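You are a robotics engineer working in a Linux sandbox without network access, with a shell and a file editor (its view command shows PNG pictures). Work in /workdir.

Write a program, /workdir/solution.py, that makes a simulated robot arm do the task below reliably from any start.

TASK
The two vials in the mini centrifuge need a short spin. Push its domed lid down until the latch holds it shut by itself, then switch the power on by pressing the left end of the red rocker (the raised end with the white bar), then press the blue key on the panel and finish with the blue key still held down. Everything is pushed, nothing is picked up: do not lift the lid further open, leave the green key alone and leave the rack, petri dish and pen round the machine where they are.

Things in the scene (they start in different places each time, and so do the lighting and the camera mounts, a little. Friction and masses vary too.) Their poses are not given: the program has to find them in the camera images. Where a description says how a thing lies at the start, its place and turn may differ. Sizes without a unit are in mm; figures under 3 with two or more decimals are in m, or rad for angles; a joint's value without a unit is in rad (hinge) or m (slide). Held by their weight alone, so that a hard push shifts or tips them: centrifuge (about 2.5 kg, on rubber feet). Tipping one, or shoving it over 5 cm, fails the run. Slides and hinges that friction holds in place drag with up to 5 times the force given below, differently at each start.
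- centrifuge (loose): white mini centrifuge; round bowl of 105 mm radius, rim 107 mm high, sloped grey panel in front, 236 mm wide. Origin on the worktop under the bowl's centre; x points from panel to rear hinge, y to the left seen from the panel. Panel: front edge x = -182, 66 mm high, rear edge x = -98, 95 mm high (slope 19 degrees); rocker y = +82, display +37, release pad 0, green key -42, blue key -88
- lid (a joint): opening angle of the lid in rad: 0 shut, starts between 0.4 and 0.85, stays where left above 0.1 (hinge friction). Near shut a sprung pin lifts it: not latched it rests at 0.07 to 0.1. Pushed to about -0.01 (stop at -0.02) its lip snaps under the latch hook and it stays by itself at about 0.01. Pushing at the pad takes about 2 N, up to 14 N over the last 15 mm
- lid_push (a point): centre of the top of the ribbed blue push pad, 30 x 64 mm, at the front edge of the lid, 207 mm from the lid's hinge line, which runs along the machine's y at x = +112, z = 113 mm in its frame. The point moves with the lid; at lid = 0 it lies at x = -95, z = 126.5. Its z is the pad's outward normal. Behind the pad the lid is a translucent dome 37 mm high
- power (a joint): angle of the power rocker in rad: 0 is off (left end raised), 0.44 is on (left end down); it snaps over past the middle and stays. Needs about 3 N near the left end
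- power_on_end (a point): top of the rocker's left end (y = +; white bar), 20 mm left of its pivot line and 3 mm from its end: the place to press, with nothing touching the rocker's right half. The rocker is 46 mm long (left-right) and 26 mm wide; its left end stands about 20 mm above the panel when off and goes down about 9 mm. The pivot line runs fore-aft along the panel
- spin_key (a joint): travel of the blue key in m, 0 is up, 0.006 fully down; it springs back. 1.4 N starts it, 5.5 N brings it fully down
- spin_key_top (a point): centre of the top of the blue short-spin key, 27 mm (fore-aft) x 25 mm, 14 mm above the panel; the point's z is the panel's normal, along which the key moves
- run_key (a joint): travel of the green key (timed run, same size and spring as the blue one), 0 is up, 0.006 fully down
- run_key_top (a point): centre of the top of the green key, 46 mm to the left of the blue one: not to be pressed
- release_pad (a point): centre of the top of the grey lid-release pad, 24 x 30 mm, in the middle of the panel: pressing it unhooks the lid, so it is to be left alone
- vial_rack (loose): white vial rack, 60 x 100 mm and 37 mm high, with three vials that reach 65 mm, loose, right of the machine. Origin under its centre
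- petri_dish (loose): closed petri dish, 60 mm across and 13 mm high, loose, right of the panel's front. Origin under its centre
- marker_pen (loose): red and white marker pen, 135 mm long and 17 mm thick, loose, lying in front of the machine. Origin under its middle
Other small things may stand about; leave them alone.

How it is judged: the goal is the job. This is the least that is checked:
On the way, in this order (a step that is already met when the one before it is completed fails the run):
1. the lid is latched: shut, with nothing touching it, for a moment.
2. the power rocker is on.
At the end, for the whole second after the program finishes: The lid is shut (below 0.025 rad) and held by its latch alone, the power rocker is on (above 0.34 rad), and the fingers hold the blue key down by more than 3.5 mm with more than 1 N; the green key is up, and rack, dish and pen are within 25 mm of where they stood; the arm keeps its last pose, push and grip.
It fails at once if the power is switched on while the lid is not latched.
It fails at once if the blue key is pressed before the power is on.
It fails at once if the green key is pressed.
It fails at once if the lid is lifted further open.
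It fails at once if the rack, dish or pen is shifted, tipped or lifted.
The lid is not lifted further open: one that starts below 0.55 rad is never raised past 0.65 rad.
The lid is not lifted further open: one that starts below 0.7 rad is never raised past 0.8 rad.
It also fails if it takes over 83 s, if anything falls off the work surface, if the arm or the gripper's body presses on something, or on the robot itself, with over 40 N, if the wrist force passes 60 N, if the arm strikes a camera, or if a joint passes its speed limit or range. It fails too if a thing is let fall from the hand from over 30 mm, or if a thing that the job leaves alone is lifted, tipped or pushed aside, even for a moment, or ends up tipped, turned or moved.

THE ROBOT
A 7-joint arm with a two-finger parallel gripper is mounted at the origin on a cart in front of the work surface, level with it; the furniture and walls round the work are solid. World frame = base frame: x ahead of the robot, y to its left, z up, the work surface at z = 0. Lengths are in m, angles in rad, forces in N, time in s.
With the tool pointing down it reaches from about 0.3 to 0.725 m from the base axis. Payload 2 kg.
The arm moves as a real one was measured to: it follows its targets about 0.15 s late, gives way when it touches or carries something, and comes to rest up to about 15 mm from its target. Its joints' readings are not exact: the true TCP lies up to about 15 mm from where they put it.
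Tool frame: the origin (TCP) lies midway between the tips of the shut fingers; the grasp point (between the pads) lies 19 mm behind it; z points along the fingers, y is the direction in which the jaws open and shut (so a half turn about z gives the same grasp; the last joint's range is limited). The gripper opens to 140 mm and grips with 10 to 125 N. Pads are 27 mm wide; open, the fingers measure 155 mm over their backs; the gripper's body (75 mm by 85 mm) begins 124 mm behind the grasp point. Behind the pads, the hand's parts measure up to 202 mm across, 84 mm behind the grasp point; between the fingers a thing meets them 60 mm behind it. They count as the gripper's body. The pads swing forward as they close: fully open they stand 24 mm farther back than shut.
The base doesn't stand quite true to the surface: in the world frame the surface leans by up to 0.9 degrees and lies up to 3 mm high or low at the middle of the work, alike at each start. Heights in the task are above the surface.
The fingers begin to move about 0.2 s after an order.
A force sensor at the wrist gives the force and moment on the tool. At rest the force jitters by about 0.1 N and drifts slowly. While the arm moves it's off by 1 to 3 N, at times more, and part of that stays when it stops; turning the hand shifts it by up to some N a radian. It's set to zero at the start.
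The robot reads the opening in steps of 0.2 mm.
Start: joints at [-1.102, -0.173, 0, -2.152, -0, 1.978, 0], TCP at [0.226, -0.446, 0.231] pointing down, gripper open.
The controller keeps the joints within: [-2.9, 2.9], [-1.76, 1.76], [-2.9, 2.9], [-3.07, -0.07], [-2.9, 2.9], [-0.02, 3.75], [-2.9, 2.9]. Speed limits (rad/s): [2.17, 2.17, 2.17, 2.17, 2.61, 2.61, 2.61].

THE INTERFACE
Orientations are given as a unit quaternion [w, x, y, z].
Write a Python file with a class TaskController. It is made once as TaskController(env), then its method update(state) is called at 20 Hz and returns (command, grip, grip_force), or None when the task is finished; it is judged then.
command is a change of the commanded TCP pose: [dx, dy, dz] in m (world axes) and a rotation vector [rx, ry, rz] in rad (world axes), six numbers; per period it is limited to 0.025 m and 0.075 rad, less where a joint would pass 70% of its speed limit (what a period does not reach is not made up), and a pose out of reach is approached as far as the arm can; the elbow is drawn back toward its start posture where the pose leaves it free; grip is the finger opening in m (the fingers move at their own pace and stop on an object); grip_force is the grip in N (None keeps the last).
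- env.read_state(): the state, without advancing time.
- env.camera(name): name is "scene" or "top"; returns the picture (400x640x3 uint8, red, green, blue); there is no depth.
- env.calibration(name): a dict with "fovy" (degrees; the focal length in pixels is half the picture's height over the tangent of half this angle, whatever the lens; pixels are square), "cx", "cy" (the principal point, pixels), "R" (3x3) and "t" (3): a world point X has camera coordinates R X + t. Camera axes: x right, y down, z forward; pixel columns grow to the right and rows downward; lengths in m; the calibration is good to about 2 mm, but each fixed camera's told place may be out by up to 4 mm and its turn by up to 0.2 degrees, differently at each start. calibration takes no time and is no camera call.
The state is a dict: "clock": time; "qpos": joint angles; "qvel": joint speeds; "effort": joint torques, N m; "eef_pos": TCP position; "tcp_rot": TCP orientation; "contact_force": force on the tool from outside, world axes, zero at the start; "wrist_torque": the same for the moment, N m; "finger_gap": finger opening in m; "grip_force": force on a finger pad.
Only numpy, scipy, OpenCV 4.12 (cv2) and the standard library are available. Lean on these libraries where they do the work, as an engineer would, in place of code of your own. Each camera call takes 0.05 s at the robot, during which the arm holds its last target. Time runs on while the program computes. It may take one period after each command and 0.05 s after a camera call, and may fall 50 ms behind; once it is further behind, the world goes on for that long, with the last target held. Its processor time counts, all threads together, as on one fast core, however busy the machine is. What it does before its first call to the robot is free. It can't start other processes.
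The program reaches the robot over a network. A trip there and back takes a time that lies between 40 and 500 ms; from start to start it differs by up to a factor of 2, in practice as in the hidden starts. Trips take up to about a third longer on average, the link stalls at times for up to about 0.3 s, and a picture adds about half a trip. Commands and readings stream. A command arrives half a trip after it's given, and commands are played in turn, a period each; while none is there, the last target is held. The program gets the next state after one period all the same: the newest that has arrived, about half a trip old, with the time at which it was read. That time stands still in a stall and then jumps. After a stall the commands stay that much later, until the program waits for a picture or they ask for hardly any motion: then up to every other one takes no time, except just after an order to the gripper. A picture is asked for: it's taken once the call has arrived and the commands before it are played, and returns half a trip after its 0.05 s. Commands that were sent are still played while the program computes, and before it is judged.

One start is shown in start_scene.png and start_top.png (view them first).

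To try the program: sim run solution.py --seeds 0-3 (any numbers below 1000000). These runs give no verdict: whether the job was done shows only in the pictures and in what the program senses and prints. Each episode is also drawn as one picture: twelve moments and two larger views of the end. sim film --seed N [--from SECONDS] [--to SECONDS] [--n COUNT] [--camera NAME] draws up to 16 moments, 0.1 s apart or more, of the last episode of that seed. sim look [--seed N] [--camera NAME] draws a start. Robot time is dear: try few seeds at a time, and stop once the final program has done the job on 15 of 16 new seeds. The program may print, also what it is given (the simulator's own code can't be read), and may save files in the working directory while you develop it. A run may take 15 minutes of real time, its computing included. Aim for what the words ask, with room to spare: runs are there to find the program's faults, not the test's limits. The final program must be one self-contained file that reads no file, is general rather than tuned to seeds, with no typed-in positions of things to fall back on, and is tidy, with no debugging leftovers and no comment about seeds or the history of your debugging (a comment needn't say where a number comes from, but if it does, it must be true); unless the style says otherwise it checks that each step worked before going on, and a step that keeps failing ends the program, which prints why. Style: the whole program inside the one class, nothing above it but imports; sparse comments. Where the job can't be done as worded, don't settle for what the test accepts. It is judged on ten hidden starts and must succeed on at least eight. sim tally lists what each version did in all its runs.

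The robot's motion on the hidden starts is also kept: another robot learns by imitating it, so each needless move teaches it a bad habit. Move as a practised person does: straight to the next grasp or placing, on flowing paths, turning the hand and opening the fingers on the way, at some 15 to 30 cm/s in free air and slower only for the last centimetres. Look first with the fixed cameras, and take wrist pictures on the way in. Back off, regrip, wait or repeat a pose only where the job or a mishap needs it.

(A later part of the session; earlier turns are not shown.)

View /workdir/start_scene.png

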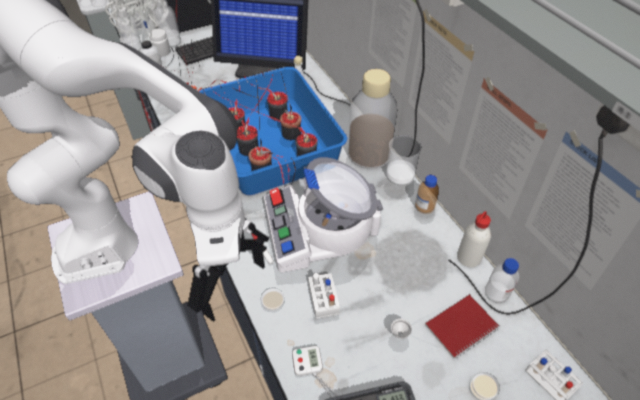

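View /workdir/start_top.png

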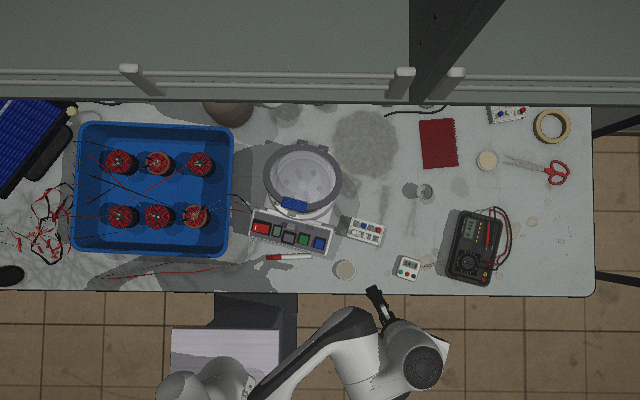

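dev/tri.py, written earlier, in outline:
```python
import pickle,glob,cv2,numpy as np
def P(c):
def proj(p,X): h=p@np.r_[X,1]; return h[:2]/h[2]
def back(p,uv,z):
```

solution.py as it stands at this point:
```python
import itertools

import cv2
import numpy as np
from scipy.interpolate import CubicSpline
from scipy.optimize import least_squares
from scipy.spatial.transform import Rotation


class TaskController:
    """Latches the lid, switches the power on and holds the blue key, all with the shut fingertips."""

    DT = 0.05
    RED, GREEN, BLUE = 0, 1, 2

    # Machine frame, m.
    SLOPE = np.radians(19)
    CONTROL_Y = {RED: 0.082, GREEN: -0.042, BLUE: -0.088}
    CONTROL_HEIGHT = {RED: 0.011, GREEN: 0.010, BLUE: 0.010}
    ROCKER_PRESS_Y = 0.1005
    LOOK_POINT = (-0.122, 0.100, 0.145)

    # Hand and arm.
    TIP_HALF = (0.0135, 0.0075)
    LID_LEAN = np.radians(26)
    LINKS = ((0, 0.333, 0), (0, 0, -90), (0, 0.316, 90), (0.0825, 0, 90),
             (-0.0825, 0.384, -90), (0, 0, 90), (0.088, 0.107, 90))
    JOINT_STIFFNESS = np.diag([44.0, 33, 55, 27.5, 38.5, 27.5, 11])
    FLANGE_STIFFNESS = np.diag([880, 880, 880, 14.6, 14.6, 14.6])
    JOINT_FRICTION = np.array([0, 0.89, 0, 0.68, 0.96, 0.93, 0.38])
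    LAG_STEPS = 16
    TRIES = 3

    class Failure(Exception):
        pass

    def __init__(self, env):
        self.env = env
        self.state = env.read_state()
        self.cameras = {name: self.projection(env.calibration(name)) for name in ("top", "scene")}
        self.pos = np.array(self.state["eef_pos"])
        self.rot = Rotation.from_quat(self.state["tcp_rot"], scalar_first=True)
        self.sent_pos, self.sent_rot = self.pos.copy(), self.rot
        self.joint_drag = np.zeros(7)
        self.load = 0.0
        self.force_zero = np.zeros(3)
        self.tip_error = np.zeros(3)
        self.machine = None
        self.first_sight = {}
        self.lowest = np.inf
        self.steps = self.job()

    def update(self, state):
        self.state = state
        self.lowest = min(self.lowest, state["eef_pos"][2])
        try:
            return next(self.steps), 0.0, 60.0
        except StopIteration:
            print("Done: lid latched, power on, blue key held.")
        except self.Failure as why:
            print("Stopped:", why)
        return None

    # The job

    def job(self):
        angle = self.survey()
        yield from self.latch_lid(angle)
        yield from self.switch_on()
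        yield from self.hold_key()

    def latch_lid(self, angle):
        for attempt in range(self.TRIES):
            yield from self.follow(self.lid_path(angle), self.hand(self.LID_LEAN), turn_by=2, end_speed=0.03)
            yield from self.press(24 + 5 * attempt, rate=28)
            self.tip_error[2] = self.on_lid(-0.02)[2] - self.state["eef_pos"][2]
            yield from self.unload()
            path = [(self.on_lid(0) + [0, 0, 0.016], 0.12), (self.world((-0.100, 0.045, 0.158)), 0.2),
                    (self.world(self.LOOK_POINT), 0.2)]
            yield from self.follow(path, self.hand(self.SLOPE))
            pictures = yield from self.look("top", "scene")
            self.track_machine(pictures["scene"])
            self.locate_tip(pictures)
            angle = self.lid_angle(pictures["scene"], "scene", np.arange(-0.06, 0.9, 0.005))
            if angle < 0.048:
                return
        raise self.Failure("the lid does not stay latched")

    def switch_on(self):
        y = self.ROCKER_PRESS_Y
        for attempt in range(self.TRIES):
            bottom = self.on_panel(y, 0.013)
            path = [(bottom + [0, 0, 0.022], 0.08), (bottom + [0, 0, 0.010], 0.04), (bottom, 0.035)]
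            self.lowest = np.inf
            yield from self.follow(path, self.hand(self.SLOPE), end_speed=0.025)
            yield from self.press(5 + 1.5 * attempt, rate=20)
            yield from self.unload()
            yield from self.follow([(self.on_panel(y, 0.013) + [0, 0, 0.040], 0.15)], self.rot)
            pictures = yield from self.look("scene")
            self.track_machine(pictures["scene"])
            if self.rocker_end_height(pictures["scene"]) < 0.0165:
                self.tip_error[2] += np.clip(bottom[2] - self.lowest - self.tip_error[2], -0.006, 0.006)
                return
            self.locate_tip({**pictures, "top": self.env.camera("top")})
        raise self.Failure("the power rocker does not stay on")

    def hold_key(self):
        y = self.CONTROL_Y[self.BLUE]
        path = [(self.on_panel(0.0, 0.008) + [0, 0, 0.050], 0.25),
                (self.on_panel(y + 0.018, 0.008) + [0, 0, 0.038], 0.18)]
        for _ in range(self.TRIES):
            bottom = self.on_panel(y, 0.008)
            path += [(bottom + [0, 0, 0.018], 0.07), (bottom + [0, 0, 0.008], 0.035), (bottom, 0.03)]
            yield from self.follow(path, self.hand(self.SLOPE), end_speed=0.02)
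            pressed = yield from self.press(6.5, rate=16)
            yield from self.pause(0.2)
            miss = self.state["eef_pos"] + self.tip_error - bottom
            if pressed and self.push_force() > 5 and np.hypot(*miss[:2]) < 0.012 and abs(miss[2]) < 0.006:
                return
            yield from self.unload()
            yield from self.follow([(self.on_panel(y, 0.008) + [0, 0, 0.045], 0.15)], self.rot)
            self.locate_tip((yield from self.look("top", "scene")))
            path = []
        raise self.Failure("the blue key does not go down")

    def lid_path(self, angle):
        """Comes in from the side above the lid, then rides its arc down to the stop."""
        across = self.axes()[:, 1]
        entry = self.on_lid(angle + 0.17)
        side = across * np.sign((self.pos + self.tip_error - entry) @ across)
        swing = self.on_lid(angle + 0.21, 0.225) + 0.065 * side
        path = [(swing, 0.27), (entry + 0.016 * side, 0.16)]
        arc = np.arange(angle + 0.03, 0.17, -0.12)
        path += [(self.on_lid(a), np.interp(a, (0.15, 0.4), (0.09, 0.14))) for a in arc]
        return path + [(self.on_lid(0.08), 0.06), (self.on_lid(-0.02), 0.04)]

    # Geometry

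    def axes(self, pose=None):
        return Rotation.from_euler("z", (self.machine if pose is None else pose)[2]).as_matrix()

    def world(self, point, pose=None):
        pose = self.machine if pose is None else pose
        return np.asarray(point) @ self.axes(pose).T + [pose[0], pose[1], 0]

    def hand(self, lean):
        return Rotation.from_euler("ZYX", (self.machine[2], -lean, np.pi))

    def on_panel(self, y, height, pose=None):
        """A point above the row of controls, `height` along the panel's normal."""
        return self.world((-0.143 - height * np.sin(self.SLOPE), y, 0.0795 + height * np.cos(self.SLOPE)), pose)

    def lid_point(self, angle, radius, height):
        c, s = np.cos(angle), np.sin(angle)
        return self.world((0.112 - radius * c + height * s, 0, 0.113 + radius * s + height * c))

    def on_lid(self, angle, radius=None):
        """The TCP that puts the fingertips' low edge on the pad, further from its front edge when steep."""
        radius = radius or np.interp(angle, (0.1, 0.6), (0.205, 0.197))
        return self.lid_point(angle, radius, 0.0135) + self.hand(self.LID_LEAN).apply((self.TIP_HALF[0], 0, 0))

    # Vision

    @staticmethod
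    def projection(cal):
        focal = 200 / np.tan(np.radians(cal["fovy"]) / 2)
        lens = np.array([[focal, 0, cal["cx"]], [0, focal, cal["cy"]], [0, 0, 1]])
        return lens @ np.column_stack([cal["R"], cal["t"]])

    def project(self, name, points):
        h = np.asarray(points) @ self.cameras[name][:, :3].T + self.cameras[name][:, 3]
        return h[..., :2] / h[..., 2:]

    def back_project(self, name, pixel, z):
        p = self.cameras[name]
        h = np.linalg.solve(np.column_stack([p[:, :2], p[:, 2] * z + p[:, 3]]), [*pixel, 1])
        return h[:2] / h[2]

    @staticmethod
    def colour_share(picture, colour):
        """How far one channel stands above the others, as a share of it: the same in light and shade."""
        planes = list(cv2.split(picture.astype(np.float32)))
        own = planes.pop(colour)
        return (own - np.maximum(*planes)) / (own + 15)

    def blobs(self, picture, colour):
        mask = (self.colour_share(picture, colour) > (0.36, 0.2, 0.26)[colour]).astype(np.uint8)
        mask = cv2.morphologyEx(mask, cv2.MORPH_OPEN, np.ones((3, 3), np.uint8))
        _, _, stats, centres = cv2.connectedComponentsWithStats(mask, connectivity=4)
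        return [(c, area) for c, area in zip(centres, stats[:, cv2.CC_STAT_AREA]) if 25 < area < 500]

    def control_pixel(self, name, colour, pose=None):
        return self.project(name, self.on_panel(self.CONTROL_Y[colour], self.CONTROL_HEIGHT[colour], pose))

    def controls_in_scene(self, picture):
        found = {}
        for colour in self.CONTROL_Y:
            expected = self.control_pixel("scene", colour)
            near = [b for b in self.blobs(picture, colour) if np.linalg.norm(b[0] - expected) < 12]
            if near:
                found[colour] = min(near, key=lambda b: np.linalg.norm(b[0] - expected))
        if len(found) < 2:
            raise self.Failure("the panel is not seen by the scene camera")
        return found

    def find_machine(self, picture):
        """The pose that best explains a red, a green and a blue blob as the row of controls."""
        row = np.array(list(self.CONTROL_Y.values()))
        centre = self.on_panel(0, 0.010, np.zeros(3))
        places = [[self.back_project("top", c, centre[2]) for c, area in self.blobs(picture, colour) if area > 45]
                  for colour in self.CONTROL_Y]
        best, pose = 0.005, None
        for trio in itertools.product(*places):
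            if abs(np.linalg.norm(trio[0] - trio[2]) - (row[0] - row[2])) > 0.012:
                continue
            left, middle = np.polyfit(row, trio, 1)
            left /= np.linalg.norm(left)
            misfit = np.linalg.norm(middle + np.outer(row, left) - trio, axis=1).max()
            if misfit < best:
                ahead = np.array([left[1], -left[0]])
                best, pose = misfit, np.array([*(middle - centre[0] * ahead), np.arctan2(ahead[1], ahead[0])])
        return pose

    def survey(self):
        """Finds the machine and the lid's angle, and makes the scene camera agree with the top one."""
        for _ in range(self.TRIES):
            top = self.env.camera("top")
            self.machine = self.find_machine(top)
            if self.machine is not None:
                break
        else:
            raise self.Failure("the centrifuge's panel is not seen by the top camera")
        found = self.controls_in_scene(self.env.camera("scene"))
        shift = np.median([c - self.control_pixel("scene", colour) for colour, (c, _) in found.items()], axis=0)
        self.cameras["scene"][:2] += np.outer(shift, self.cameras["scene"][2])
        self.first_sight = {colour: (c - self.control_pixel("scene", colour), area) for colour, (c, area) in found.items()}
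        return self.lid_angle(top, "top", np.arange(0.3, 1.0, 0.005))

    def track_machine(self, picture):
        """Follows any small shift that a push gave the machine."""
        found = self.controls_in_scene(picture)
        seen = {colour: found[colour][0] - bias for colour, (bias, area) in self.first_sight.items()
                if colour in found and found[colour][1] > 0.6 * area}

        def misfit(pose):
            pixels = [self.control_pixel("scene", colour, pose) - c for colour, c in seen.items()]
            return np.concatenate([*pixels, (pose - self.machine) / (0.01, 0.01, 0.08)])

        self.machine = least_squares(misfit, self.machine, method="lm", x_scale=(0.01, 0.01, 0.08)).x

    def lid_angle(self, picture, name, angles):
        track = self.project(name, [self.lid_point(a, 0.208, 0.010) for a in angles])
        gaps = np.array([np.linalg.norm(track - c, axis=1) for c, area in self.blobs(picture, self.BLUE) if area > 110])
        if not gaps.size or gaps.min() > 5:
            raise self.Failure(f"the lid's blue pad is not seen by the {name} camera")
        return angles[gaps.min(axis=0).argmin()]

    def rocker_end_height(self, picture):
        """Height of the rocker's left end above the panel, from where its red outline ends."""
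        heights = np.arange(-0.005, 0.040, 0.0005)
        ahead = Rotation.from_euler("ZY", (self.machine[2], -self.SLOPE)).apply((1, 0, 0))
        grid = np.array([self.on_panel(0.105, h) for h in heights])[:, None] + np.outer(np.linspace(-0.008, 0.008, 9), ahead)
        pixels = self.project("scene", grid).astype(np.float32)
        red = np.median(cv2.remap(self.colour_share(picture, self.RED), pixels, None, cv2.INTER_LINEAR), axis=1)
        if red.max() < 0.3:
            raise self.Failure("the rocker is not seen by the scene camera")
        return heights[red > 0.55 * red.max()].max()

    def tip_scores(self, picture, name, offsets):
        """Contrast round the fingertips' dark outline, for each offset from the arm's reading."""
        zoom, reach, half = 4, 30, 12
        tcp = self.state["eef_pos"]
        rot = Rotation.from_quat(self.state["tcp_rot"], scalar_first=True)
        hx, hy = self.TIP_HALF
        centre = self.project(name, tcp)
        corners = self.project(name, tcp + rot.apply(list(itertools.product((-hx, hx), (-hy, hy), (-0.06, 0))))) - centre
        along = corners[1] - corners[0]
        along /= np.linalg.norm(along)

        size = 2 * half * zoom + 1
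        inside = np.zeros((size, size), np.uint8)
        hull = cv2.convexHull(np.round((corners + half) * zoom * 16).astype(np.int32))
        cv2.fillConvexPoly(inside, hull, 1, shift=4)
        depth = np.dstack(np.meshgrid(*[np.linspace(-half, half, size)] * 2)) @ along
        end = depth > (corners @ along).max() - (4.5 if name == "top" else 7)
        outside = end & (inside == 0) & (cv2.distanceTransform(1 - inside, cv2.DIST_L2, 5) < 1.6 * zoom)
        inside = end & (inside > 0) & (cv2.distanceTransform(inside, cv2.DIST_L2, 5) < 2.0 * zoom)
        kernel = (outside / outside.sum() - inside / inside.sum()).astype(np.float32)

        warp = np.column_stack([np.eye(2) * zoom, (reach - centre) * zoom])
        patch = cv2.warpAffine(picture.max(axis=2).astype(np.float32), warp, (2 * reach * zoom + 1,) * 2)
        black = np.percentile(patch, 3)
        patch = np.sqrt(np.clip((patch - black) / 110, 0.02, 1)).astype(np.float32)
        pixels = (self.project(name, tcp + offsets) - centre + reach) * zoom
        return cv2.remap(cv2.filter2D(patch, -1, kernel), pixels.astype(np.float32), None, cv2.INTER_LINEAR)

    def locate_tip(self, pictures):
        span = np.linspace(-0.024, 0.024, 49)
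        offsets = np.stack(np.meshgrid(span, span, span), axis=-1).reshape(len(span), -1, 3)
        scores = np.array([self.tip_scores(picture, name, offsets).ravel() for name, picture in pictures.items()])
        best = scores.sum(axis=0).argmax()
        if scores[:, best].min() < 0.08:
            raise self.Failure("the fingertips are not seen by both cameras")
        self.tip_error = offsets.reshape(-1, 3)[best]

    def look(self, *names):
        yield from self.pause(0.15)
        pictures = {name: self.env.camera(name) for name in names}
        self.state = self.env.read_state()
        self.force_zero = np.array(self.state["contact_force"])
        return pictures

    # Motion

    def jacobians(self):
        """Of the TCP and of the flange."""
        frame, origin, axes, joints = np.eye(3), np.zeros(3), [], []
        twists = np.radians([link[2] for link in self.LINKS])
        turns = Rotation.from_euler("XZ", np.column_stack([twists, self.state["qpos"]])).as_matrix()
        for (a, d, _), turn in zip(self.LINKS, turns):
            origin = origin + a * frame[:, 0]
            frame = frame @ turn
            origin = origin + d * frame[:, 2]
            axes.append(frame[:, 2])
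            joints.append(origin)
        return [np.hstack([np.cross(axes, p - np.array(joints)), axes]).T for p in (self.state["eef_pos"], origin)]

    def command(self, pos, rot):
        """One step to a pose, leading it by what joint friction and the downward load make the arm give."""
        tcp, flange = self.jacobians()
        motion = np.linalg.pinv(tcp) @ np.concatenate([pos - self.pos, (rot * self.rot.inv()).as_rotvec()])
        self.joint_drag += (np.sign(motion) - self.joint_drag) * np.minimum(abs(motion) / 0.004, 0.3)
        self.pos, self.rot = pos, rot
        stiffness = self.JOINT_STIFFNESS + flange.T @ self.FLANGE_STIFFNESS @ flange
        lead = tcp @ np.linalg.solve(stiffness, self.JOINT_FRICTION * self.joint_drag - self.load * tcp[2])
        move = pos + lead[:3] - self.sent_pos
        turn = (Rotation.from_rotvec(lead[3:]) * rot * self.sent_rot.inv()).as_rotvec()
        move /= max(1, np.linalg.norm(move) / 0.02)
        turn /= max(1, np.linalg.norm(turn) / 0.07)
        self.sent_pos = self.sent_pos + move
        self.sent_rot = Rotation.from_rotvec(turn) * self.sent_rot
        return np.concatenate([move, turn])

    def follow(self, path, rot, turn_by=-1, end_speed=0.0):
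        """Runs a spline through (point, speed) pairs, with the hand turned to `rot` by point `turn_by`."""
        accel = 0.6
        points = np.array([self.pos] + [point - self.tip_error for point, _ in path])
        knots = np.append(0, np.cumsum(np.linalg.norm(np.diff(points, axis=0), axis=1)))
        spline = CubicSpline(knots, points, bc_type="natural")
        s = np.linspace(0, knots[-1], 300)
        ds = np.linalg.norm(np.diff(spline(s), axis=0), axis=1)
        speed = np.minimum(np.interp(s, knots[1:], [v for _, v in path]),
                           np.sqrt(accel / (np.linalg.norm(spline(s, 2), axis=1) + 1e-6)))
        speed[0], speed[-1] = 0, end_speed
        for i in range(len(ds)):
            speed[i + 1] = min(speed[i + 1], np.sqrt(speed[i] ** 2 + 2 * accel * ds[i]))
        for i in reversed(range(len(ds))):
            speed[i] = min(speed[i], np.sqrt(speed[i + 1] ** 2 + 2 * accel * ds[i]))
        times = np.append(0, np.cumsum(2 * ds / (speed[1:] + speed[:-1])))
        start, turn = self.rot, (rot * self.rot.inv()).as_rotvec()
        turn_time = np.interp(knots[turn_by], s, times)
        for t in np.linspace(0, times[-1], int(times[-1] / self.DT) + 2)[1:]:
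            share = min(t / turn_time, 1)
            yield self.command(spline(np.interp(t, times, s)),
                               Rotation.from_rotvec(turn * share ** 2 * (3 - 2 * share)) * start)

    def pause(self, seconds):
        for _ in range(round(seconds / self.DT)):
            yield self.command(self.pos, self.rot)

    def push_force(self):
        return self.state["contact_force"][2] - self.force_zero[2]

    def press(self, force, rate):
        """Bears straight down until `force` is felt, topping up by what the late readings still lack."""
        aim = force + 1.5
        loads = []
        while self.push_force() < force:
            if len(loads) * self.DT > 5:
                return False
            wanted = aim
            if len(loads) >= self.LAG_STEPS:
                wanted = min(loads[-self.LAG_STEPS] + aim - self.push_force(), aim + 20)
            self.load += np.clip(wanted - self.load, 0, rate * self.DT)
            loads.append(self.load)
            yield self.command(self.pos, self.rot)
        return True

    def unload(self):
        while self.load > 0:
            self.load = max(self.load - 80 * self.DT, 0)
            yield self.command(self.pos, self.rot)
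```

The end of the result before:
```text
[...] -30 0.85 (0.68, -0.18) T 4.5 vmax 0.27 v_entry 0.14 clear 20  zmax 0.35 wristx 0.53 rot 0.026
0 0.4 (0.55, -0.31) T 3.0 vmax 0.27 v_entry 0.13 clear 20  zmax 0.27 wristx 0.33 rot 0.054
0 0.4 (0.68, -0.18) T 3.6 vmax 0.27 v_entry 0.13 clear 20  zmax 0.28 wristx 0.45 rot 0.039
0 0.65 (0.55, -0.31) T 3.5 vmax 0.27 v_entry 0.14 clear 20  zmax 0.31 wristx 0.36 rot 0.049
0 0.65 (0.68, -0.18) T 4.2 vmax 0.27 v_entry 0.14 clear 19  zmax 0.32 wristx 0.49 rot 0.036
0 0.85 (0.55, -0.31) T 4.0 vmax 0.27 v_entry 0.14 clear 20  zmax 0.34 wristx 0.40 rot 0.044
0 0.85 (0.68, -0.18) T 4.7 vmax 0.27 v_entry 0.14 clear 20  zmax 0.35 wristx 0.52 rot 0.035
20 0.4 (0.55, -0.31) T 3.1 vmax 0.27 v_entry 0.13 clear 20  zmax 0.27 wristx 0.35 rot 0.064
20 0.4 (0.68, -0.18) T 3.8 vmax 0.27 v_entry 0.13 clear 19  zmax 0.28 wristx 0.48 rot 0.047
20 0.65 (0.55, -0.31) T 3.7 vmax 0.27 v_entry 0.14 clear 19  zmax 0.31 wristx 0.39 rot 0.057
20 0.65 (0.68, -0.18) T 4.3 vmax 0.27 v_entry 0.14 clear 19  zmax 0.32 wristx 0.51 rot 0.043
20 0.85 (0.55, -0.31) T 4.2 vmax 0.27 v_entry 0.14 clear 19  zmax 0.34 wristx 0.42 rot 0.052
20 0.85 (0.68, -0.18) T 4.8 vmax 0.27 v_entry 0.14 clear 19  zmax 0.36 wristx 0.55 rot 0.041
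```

```bash
cd /workdir; sed -i 's/self.on_lid(angle + 0.17)/self.on_lid(angle + 0.20)/; s/angle + 0.21, 0.225/angle + 0.25, 0.225/; s/np.arange(angle + 0.03, 0.17/np.arange(angle + 0.05, 0.17/' solution.py
cat > dev/go.sh <<'E'
cd /workdir; mkdir -p dev/old; mv dev/run_*.pkl dev/old/ 2>/dev/null; cat solution.py dev/tail.py > dev/logged.py; sim run dev/logged.py --seeds $1
E
cat > dev/view.py <<'E'
from tri import *
import sys
from scipy.spatial.transform import Rotation as Rot
rows=[]
for f in sorted(glob.glob('run_*.pkl')):
    d=pickle.load(open(f,'rb')); T=[]; L=d['log']
    m=L[1][4]; print(f,m*[1e3,1e3,57.3])
    pics=d['pics'][2:5]+d['pics'][-2:]
    for n,im,st in pics:
        u,v=proj(P(d['cal'][n]),st['eef_pos']).astype(int)
        t=cv2.resize(im[v-35:v+55,u-45:u+45,::-1],None,fx=4,fy=4,interpolation=cv2.INTER_CUBIC)
        if n=='top': t=cv2.convertScaleAbs(t,alpha=1.5)
        cv2.putText(t,'%.0f'%(m[0]*1e3),(5,20),0,.7,(0,255,255),2); T.append(t)
    rows.append(np.hstack(T))
for k in range(0,len(rows),4): cv2.imwrite('v%d.png'%(k//4),np.vstack(rows[k:k+4]))
E
bash dev/go.sh 3-4; bash -c 'cd /workdir; sim run dev/logged.py --seeds 8,10'; cd dev; python3 view.py
```

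View /workdir/dev/v0.png

```text
seed 3: ran (16.77 s, 0.05 s of it while the program computed)
  peaks (forces smoothed over 0.04 s; joint_speed as a share of its limit): {'wrist_N': 28.77, 'joint_speed': 0.26}
  printed:
    0.0 lid 0.495 [ 594.5 -252.6  -27.6]
    5.3 press True 1.0s load 23.8 at [-78.9   2.2 133.3] F [-9.9  3.1 26.3] ez 0.0
    8.1 tip [-8. -1. -1.] z before -4.9
    8.1 lid -0.005 [ 594.1 -252.3  -27.3]
    9.7 press True 0.4s load 6.5 at [-147.3   97.7   98.1] F [-8.5  1.5 11.1] ez -1.0
    11.1 rocker 7.5 [ 593.3 -253.3  -28.9]
    13.8 press True 1.0s load 8.0 at [-148.   -89.1   85.5] F [-1.3 -0.9  7.6] ez -4.8
    Done: lid latched, power on, blue key held.
    13.9 end [-148.1  -89.1   85.5] F [-0.9 -0.2  7. ] q4min -2.73
seed 4: ran (17.35 s, 0.05 s of it while the program computed)
  peaks (forces smoothed over 0.04 s; joint_speed as a share of its limit): {'wrist_N': 27.16, 'joint_speed': 0.25}
  printed:
    0.0 lid 0.66 [ 573.2 -246.3  -18.9]
    6.1 press True 1.4s load 22.4 at [-82.2   0.2 132.4] F [-5.2  0.6 24.3] ez 0.0
    9.0 tip [-11.   4.  -1.] z before -4.0
    9.0 lid 0.025 [ 573.  -247.6  -19. ]
    10.5 press True 0.4s load 6.5 at [-147.9   98.4   97.4] F [-8.8  2.4 11.6] ez -1.0
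    11.9 rocker 11.0 [ 572.  -248.6  -19.9]
    14.4 press True 0.9s load 8.0 at [-148.6  -87.    85.6] F [-2.5 -1.1  7.2] ez -4.4
    Done: lid latched, power on, blue key held.
    14.6 end [-149.1  -87.3   85.1] F [-2.5 -0.3  7.5] q4min -2.77
seed 3 drawn, picture: /workdir/pics/film_16_3.png
seed 4 drawn, picture: /workdir/pics/film_16_4.png
2 run
seed 8: ran (16.71 s, 0.06 s of it while the program computed)
  peaks (forces smoothed over 0.04 s; joint_speed as a share of its limit): {'wrist_N': 27.25, 'joint_speed': 0.24}
  printed:
    0.0 lid 0.755 [ 578.9 -225.9   -4.2]
    6.0 press True 1.1s load 23.8 at [-77.7  -0.9 132.5] F [-3.7  1.6 25.1] ez 0.0
    8.8 tip [-7.  4. -2.] z before -4.2
    8.8 lid -0.01 [ 578.8 -226.    -4.2]
    10.3 press True 0.4s load 6.5 at [-148.  100.   95.] F [-3.6  1.9  7.8] ez -2.0
    11.7 rocker 10.0 [ 579.1 -227.2   -4.8]
    14.1 press True 0.7s load 8.0 at [-147.5  -87.6   87.7] F [-4.3 -0.1  6.8] ez -2.8
    Done: lid latched, power on, blue key held.
    14.3 end [-148.8  -87.8   86.5] F [-2.9  0.1  8.2] q4min -2.84
seed 10: ran (16.49 s, 0.05 s of it while the program computed)
  peaks (forces smoothed over 0.04 s; joint_speed as a share of its limit): {'wrist_N': 26.77, 'joint_speed': 0.27}
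  printed:
    0.0 lid 0.64 [ 594.2 -274.8  -28.6]
    5.7 press True 1.3s load 22.4 at [-81.9   1.  132.5] F [-4.8  1.2 24.8] ez 0.0
    8.4 tip [-6.  5. -2.] z before -4.2
    8.4 lid 0.02 [ 594.3 -274.7  -28.6]
    9.8 press True 0.3s load 6.0 at [-147.6   97.6   96.8] F [-3.1  0.   5.7] ez -2.0
    11.0 rocker 7.5 [ 594.6 -273.5  -28.6]
    13.7 press True 1.1s load 8.0 at [-148.1  -88.8   84.6] F [-0.7 -1.   7.1] ez -5.1
    Done: lid latched, power on, blue key held.
    14.0 end [-147.9  -88.9   84.8] F [ 0.  -0.4  6.2] q4min -2.69
seed 8 drawn, picture: /workdir/pics/film_18_8.png
seed 10 drawn, picture: /workdir/pics/film_18_10.png
2 run
run_1799222238154.pkl [ 594.5 -252.6  -27.6]
run_1799222238484.pkl [ 573.2 -246.3  -18.9]
run_1799222262636.pkl [ 594.2 -274.8  -28.6]
run_1799222264866.pkl [ 578.9 -225.9   -4.2]
```

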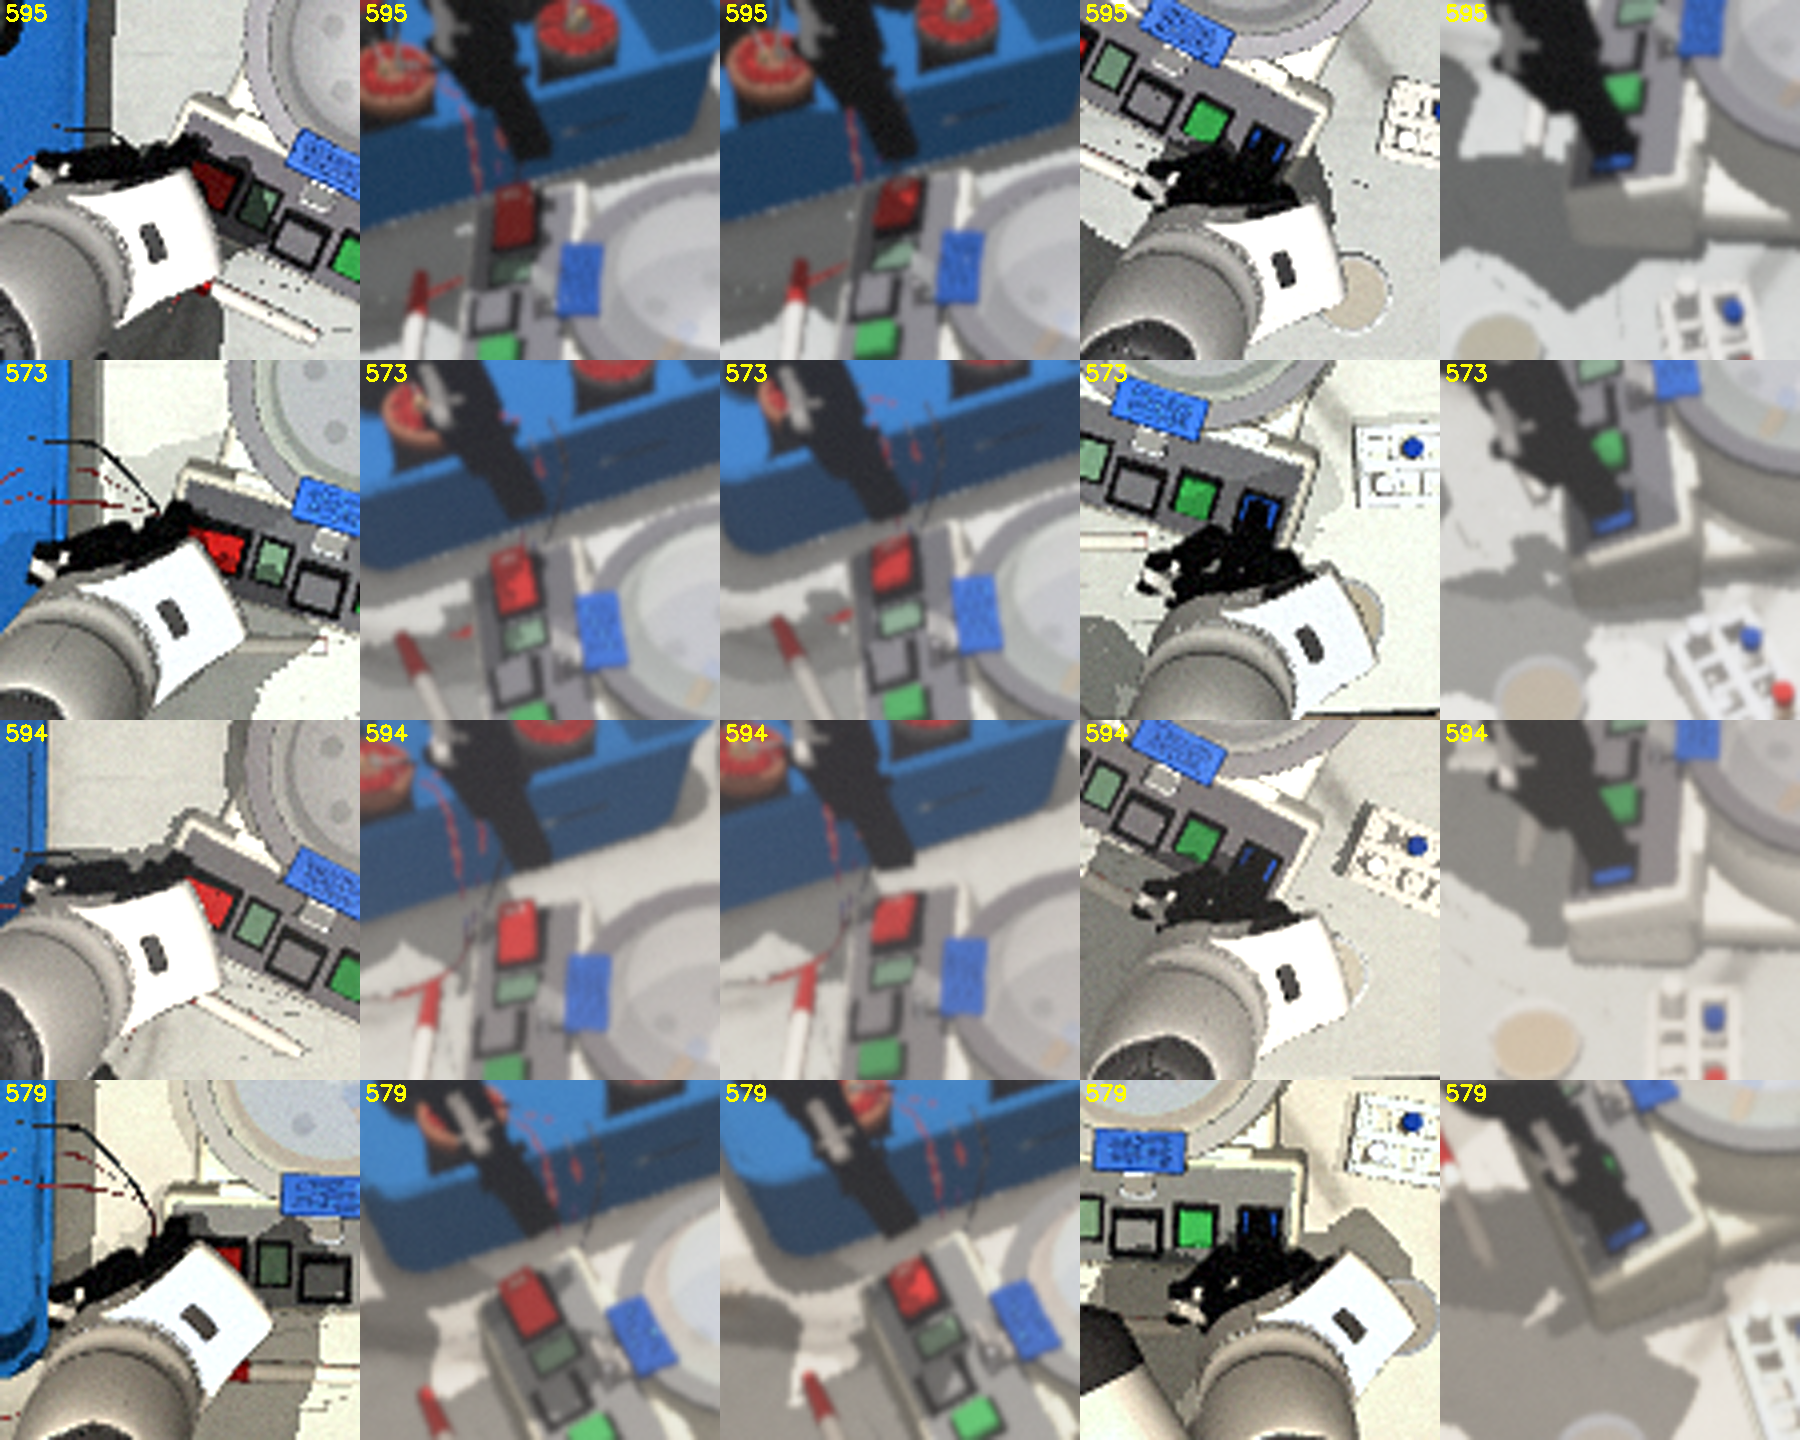

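```bash
cd /workdir/dev; cat > tr.py <<'E'
from tri import *
import sys
from scipy.spatial.transform import Rotation as Rot
for k,f in enumerate(sorted(glob.glob('run_*.pkl'))):
    if str(k) not in sys.argv[3].split(','): continue
    d=pickle.load(open(f,'rb')); print(f)
    for st,pos,load,te,m,sent in d['log']:
        if float(sys.argv[1])<st['clock']<float(sys.argv[2]):
            M=Rot.from_euler('z',m[2]).as_matrix(); o=np.r_[m[:2],0]
            print('%.2f'%st['clock'],M.T@(pos+te-o)*1e3,'%.1f'%load,M.T@(st['eef_pos']+te-o)*1e3,M.T@st['contact_force'])
E
python3 tr.py 3.5 11 0; python3 tr.py 9 10.6 2
```

View /workdir/pics/film_16_3.png

```text
run_1799222238154.pkl
3.52 [-73.9  -0.  168.8] 0.0 [-29.9   3.  232.9] [0.  0.5 0.4]
3.56 [-75.3  -0.  164.4] 0.0 [-32.9   4.7 228.5] [-1.1 -1.6  3.4]
3.61 [-76.4  -0.  160.5] 0.0 [-35.3   4.6 225.3] [ 1.  -0.8  3.7]
3.71 [-77.4  -0.  156.8] 0.0 [-40.9   4.1 219.3] [1.5 0.7 4.7]
3.76 [-78.2  -0.  153.3] 0.0 [-44.7   3.9 214.8] [1.9 0.6 3.8]
3.78 [-78.9  -0.  150.2] 0.0 [-46.6   3.8 212.4] [1.1 0.6 5.2]
3.83 [-79.4   0.  147.2] 0.0 [-50.4   3.8 206.9] [1.2 1.2 4.2]
3.88 [-79.8   0.  144.4] 0.0 [-54.    3.9 201.2] [1.  0.8 3.9]
3.95 [-80.1   0.  141.7] 0.0 [-58.3   3.9 193.6] [1.6 0.8 3.6]
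4.00 [-80.3   0.  139.2] 0.0 [-61.3   3.8 188.3] [1.6 0.4 3.9]
4.07 [-80.5   0.  136.7] 0.0 [-64.9   3.7 182.2] [1.8 0.6 3.6]
4.12 [-80.7   0.  134.4] 0.0 [-67.2   3.5 178.1] [1.8 0.9 3.5]
4.15 [-80.9   0.  132.2] 0.0 [-68.7   3.4 175.6] [1.9 1.1 3.1]
4.20 [-81.    0.  130.1] 0.0 [-70.6   3.2 172.2] [2.2 1.5 3.5]
4.27 [-81.1   0.  128.3] 0.0 [-72.4   2.9 167.8] [2.  1.7 3.6]
4.32 [-81.1   0.  128.3] 1.4 [-73.4   2.6 164.5] [1.7 1.7 3.8]
4.36 [-81.1   0.  128.3] 2.8 [-74.1   2.4 161.7] [1.8 1.  3.7]
4.41 [-81.1   0.  128.3] 4.2 [-74.7   2.4 158.3] [1.3 1.5 3.7]
4.46 [-81.1   0.  128.3] 5.6 [-75.1   2.4 155.1] [1.  0.8 4. ]
4.48 [-81.1   0.  128.3] 7.0 [-75.3   2.5 153.5] [0.9 1.2 4. ]
4.53 [-81.1   0.  128.3] 8.4 [-74.6   2.6 151.7] [0.3 1.3 6.7]
4.58 [-81.1   0.  128.3] 9.8 [-74.1   2.8 150.4] [-4.7  1.4 12.2]
4.64 [-81.1   0.  128.3] 11.2 [-74.3   2.9 149.6] [-4.8  1.6 12.6]
4.69 [-81.1   0.  128.3] 12.6 [-74.4   2.9 149.3] [-4.3  1.9 12.9]
4.72 [-81.1   0.  128.3] 14.0 [-74.4   2.9 149.1] [-4.1  2.  12.7]
4.77 [-81.1   0.  128.3] 15.4 [-74.5   3.  148.7] [-4.4  2.  13.2]
4.82 [-81.1   0.  128.3] 16.8 [-74.7   3.  148. ] [-4.5  2.4 13.8]
4.92 [-81.1   0.  128.3] 18.2 [-75.    3.  146.4] [-4.6  2.9 15.3]
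4.97 [-81.1   0.  128.3] 19.6 [-75.1   3.  145.8] [-4.6  3.1 16.4]
5.02 [-81.1   0.  128.3] 21.0 [-75.2   3.  145.2] [-4.8  3.3 17.5]
5.07 [-81.1   0.  128.3] 22.4 [-75.3   3.  145. ] [-5.3  3.2 19.7]
5.12 [-81.1   0.  128.3] 22.4 [-75.4   3.  144.8] [-5.   3.1 20.3]
5.17 [-81.1   0.  128.3] 22.4 [-75.5   3.  144.7] [-4.9  3.1 21.1]
5.19 [-81.1   0.  128.3] 22.4 [-75.6   3.  144.5] [ 0.2  2.9 10.7]
5.24 [-81.1   0.  128.3] 22.4 [-77.7   2.8 140.4] [ 1.7  1.5 11.9]
5.29 [-81.1   0.  128.3] 23.8 [-80.4   2.  134.3] [2.8 2.4 8.3]
5.35 [-81.1   0.  123.4] 19.8 [-78.9   2.2 128.3] [-9.9  3.1 26.3]
5.40 [-81.1   0.  123.4] 15.8 [-79.1   2.4 128.2] [-9.   1.1 26. ]
5.47 [-81.1   0.  123.4] 11.8 [-79.2   2.3 128.1] [-8.   1.7 26.1]
5.52 [-81.1   0.  123.4] 7.8 [-79.4   2.3 128. ] [-7.6  1.9 26.7]
5.56 [-81.1   0.  123.4] 3.8 [-79.5   2.3 127.9] [-7.1  1.8 27.3]
5.61 [-81.1   0.  123.4] 0.0 [-79.6   2.3 127.8] [-6.8  1.8 28.1]
5.66 [-81.   -0.1 124.1] 0.0 [-79.6   2.3 127.9] [-6.4  1.7 27.4]
5.71 [-80.9  -0.4 126.2] 0.0 [-79.6   2.3 127.9] [-6.1  1.9 27.3]
5.76 [-80.7  -0.9 129.8] 0.0 [-79.7   2.3 127.9] [-5.7  1.9 26.9]
5.81 [-80.4  -1.4 134.8] 0.0 [-79.7   2.3 127.9] [-5.4  1.8 26.6]
5.86 [-80.3  -1.5 140.7] 0.0 [-79.8   2.3 127.8] [-5.4  1.8 27.1]
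5.92 [-80.6  -0.7 146.4] 0.0 [-79.7   2.3 127.9] [-5.2  1.8 25.2]
5.97 [-81.5   1.6 151.1] 0.0 [-79.4   2.3 128.3] [-5.4  2.  22.3]
6.02 [-83.3   5.6 154.7] 0.0 [-79.1   2.4 128.6] [-5.8  1.8 19.3]
6.07 [-85.5  11.  157.2] 0.0 [-78.8   2.4 129. ] [-6.2  1.8 16.4]
6.12 [-88.3  17.4 158.6] 0.0 [-78.6   2.4 129.3] [-6.   1.8 13.2]
6.14 [-91.5  24.9 159.2] 0.0 [-78.5   2.4 129.5] [-5.8  1.8 11.3]
6.19 [-94.9  32.8 159.1] 0.0 [-78.4   2.5 129.7] [-5.2  1.8  9.5]
6.24 [-98.5  41.3 158.4] 0.0 [-78.3   2.4 129.9] [-5.4  1.8  8. ]
6.32 [-102.2   50.3  157.3] 0.0 [-78.3   2.3 130.3] [-2.2  2.3  2.3]
6.37 [-105.9   59.2  155.8] 0.0 [-78.4   1.6 130.8] [-0.9  1.  -1. ]
6.38 [-109.5   68.2  154. ] 0.0 [-78.4   1.1 131.1] [-0.6  0.8 -1.4]
6.43 [-112.9   76.6  151.9] 0.0 [-78.   -0.9 133. ] [-0.1 -0.1 -1.9]
6.48 [-115.7   83.8  149.9] 0.0 [-77.   -2.8 136.9] [ 0.1 -1.  -0.8]
6.54 [-118.    89.6  148.2] 0.0 [-76.   -3.2 142.8] [ 0.3 -1.6 -0.7]
6.59 [-119.7   94.2  146.8] 0.0 [-76.2  -1.1 148.1] [ 0.8 -1.   1. ]
6.64 [-121.    97.4  145.8] 0.0 [-77.7   3.1 152.7] [ 0.5 -0.6  0.9]
6.69 [-121.7   99.3  145.2] 0.0 [-80.4   9.  156.1] [ 0.2 -0.4  0.4]
6.74 [-122.  100.  145.] 0.0 [-84.2  16.7 157.9] [ 0.6 -0.3  0.8]
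6.79 [-122.  100.  145.] 0.0 [-88.7  25.7 158.4] [ 0.5 -0.2 -0.1]
6.84 [-122.  100.  145.] 0.0 [-93.4  35.5 157.7] [-0.  -0.1 -0.6]
6.88 [-122.  100.  145.] 0.0 [-97.6  43.9 156.5] [-0.  -0.3 -0.6]
6.93 [-128.1   96.1  148.4] 0.0 [-108.4   49.9  158.5] [ 0.4  0.2 -0.1]
8.23 [-129.4   96.4  146.8] 0.0 [-132.8   93.5  148.7] [ 0.  -0.1 -0.3]
8.28 [-131.5   96.9  144.2] 0.0 [-132.8   93.6  148.7] [ 0.   0.  -0.2]
8.33 [-133.9   97.4  141.2] 0.0 [-132.8   93.6  148.7] [ 0.1 -0.1 -0.3]
8.38 [-136.2   98.   138.2] 0.0 [-132.8   93.5  148.7] [-0.1 -0.1 -0.3]
8.43 [-138.4   98.5  135.1] 0.0 [-132.8   93.6  148.7] [ 0.1 -0.1 -0.1]
8.47 [-140.5   99.   131.9] 0.0 [-132.8   93.6  148.7] [ 0.  -0.2 -0.2]
8.55 [-142.4   99.4  128.6] 0.0 [-132.8   93.6  148.7] [ 0.  -0.3 -0.3]
8.60 [-144.1   99.8  125.1] 0.0 [-132.8   93.5  148.7] [-0.  -0.1 -0.2]
8.65 [-145.5  100.1  121.6] 0.0 [-132.7   93.3  148.7] [-0.  0. -0.]
8.70 [-146.6  100.3  117.9] 0.0 [-132.6   93.   148.8] [-0.1 -0.1 -0.1]
8.74 [-147.2  100.5  114.1] 0.0 [-132.5   92.7  148.6] [0.1 0.1 0.1]
8.79 [-147.4  100.5  110.5] 0.0 [-133.    92.4  147.9] [ 0.3 -0.   0.4]
8.84 [-147.4  100.5  107.4] 0.0 [-134.3   92.1  146.3] [ 0.  -0.2  0.3]
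8.88 [-147.3  100.5  104.8] 0.0 [-135.6   92.   144.7] [ 0.3 -0.6  0.3]
8.93 [-147.3  100.5  102.6] 0.0 [-137.8   92.2  141.8] [ 0.7 -0.3  0.2]
8.97 [-147.2  100.5  100.6] 0.0 [-140.1   92.7  138.5] [1.1 0.  0.1]
9.03 [-147.2  100.5   98.8] 0.0 [-142.3   93.4  134.9] [ 0.3  0.4 -0.1]
9.07 [-147.2  100.5   96.9] 0.0 [-144.4   94.   131.2] [-0.2  0.6 -0.1]
9.14 [-147.2  100.5   95.2] 0.0 [-146.7   94.8  126.1] [ 0.1 -0.  -0.4]
9.19 [-147.2  100.5   93.4] 0.0 [-147.9   95.3  122.5] [-0.2 -0.   0.1]
9.20 [-147.2  100.5   91.8] 0.0 [-148.1   95.3  121.9] [-0.3  0.  -0.1]
9.24 [-147.2  100.5   91.8] 1.0 [-148.8   95.6  118.9] [-0.5 -0.  -0.1]
9.29 [-147.2  100.5   91.8] 2.0 [-149.4   95.8  115.3] [-0.4 -0.4  0.1]
9.35 [-147.2  100.5   91.8] 3.0 [-149.7   96.1  111.2] [-0.6 -0.2 -0.1]
9.40 [-147.2  100.5   91.8] 4.0 [-149.7   96.3  107.8] [-0.4 -0.2 -0.1]
9.47 [-147.2  100.5   91.8] 5.0 [-149.1   96.7  103.7] [-2.3  0.6  2.6]
9.53 [-147.2  100.5   91.8] 6.0 [-148.5   97.3  101.9] [-0.4 -0.1  1.1]
9.56 [-147.2  100.5   91.8] 6.5 [-148.2   97.4  100.7] [-0.2  0.   1.3]
9.61 [-147.2  100.5   91.8] 6.5 [-147.6   97.5   99.2] [-1.7  0.3  2.7]
9.66 [-147.2  100.5   91.8] 2.5 [-147.3   97.7   98.1] [-8.4  1.2 10.9]
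9.72 [-147.2  100.5   91.8] 0.0 [-147.8   98.2   97.7] [-3.3 -0.2  6.2]
9.77 [-147.2  100.5   92.5] 0.0 [-147.7   98.1   97.6] [-5.4  0.7  9.3]
9.83 [-147.2  100.5   94.4] 0.0 [-148.    98.2   97.3] [-5.2  0.3  9.3]
9.88 [-147.2  100.5   97.7] 0.0 [-148.2   98.3   97.1] [-3.9  0.5  8.9]
9.92 [-147.2  100.5  102.4] 0.0 [-148.3   98.3   97. ] [-3.9  0.8  9. ]
9.97 [-147.2  100.5  108.3] 0.0 [-148.4   98.4   96.8] [-3.9  0.7  9.6]
10.02 [-147.2  100.5  115.2] 0.0 [-148.7   98.5   96.5] [-3.9  1.1  9.8]
10.09 [-147.2  100.5  121.2] 0.0 [-149.    98.8   96. ] [-3.4  1.3  9.9]
10.14 [-147.2  100.5  125.8] 0.0 [-149.    99.2   95.6] [-3.3  1.3  9.7]
10.18 [-147.2  100.5  129.1] 0.0 [-148.8   99.6   95.6] [-3.4  1.1  8.4]
10.22 [-147.2  100.5  131.1] 0.0 [-148.   100.    96.1] [-1.6  0.4  6.3]
10.28 [-147.2  100.5  131.8] 0.0 [-146.7   99.9   96.9] [-1.6  0.6  7.2]
10.33 [-147.2  100.5  131.8] 0.0 [-146.   100.    97.5] [-1.4  0.5  5.2]
10.38 [-147.2  100.5  131.8] 0.0 [-145.5  100.1   98.1] [-1.6 -0.   3.8]
10.41 [-147.2  100.5  131.8] 0.0 [-145.2  100.    98.4] [-2.4 -0.3  3.7]
10.46 [-149.6   97.2  128.1] 0.0 [-147.2   97.2   95.3] [-1.2  0.   0. ]
run_1799222262636.pkl
9.01 [-147.4  100.5  107.7] 0.0 [-138.5   96.6  141.2] [-0.1  0.   0.5]
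9.05 [-147.3  100.5  105. ] 0.0 [-140.2   96.2  138.8] [ 0.1 -0.1 -0.1]
9.10 [-147.3  100.5  102.7] 0.0 [-142.    95.9  135.9] [ 0.3 -0.4  0.1]
9.14 [-147.2  100.5  100.8] 0.0 [-143.5   95.7  133.5] [0.2 0.4 0.6]
9.19 [-147.2  100.5   98.9] 0.0 [-145.3   95.7  130.2] [0.1 0.  0. ]
9.26 [-147.2  100.5   97. ] 0.0 [-147.3   95.8  125.4] [ 0.1 -0.7  0.3]
9.31 [-147.2  100.5   95.2] 0.0 [-148.6   95.8  121.5] [-0.1 -0.4 -0.5]
9.37 [-147.2  100.5   93.4] 0.0 [-149.6   95.9  116.8] [-0.2 -0.4 -0.1]
9.40 [-147.2  100.5   91.8] 0.0 [-150.    95.9  114.2] [-0.2 -0.6  0.1]
9.45 [-147.2  100.5   91.8] 1.0 [-150.2   96.   110.4] [ 0.  -0.5 -0.7]
9.51 [-147.2  100.5   91.8] 2.0 [-150.    96.2  106.4] [ 0.  -0.5 -0.3]
9.56 [-147.2  100.5   91.8] 3.0 [-149.6   96.4  103.5] [-0.3 -0.1 -0.5]
9.61 [-147.2  100.5   91.8] 4.0 [-149.    96.9  101.4] [-0.9  0.6  1.3]
9.66 [-147.2  100.5   91.8] 5.0 [-148.5   97.4   99.8] [-0.4  0.2  1.1]
9.71 [-147.2  100.5   91.8] 6.0 [-148.    97.5   98.3] [-0.6  0.1  1.4]
9.77 [-147.2  100.5   91.8] 2.0 [-147.6   97.6   96.8] [-2.9 -0.3  5.7]
9.82 [-147.2  100.5   91.8] 0.0 [-147.8   97.9   96.2] [-6.3 -0.2  8.6]
9.87 [-147.2  100.5   92.5] 0.0 [-148.2   98.1   95.9] [-3.8 -0.5  7.2]
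9.92 [-147.2  100.5   94.4] 0.0 [-148.3   98.    95.7] [-4.2 -0.1  8.6]
9.94 [-147.2  100.5   97.7] 0.0 [-148.3   98.    95.7] [-4.5 -0.1  9.2]
9.99 [-147.2  100.5  102.4] 0.0 [-148.5   98.1   95.5] [-3.8  0.   8.7]
10.07 [-147.2  100.5  108.3] 0.0 [-148.8   98.1   95.2] [-3.3  0.1  9.1]
10.11 [-147.2  100.5  115.2] 0.0 [-149.1   98.1   95. ] [-3.5 -0.1  9.2]
10.16 [-147.2  100.5  121.2] 0.0 [-149.3   98.2   94.9] [-3.8 -0.   8.1]
10.19 [-147.2  100.5  125.8] 0.0 [-149.    98.4   95.1] [-2.6 -0.3  7. ]
10.22 [-147.2  100.5  129.1] 0.0 [-148.4   98.5   95.5] [-2.5 -0.3  6.5]
10.28 [-147.2  100.5  131.1] 0.0 [-147.8   98.4   95.9] [-3.4 -0.3  9.3]
10.37 [-147.2  100.5  131.8] 0.0 [-147.5   98.5   96.3] [-3.2 -1.1  5.3]
10.40 [-147.2  100.5  131.8] 0.0 [-147.3   98.5   96.7] [-2.6 -0.9  3.6]
10.45 [-147.2  100.5  131.8] 0.0 [-146.7   98.1   97.8] [ 0.1 -0.7 -1.3]
10.46 [-147.2  100.5  131.8] 0.0 [-146.6   98.1   98.1] [ 0.3 -0.7 -1.3]
10.50 [-146.9   98.6  128.8] 0.0 [-145.5   96.9   96.9] [ 0.3 -0.7 -1.6]
```

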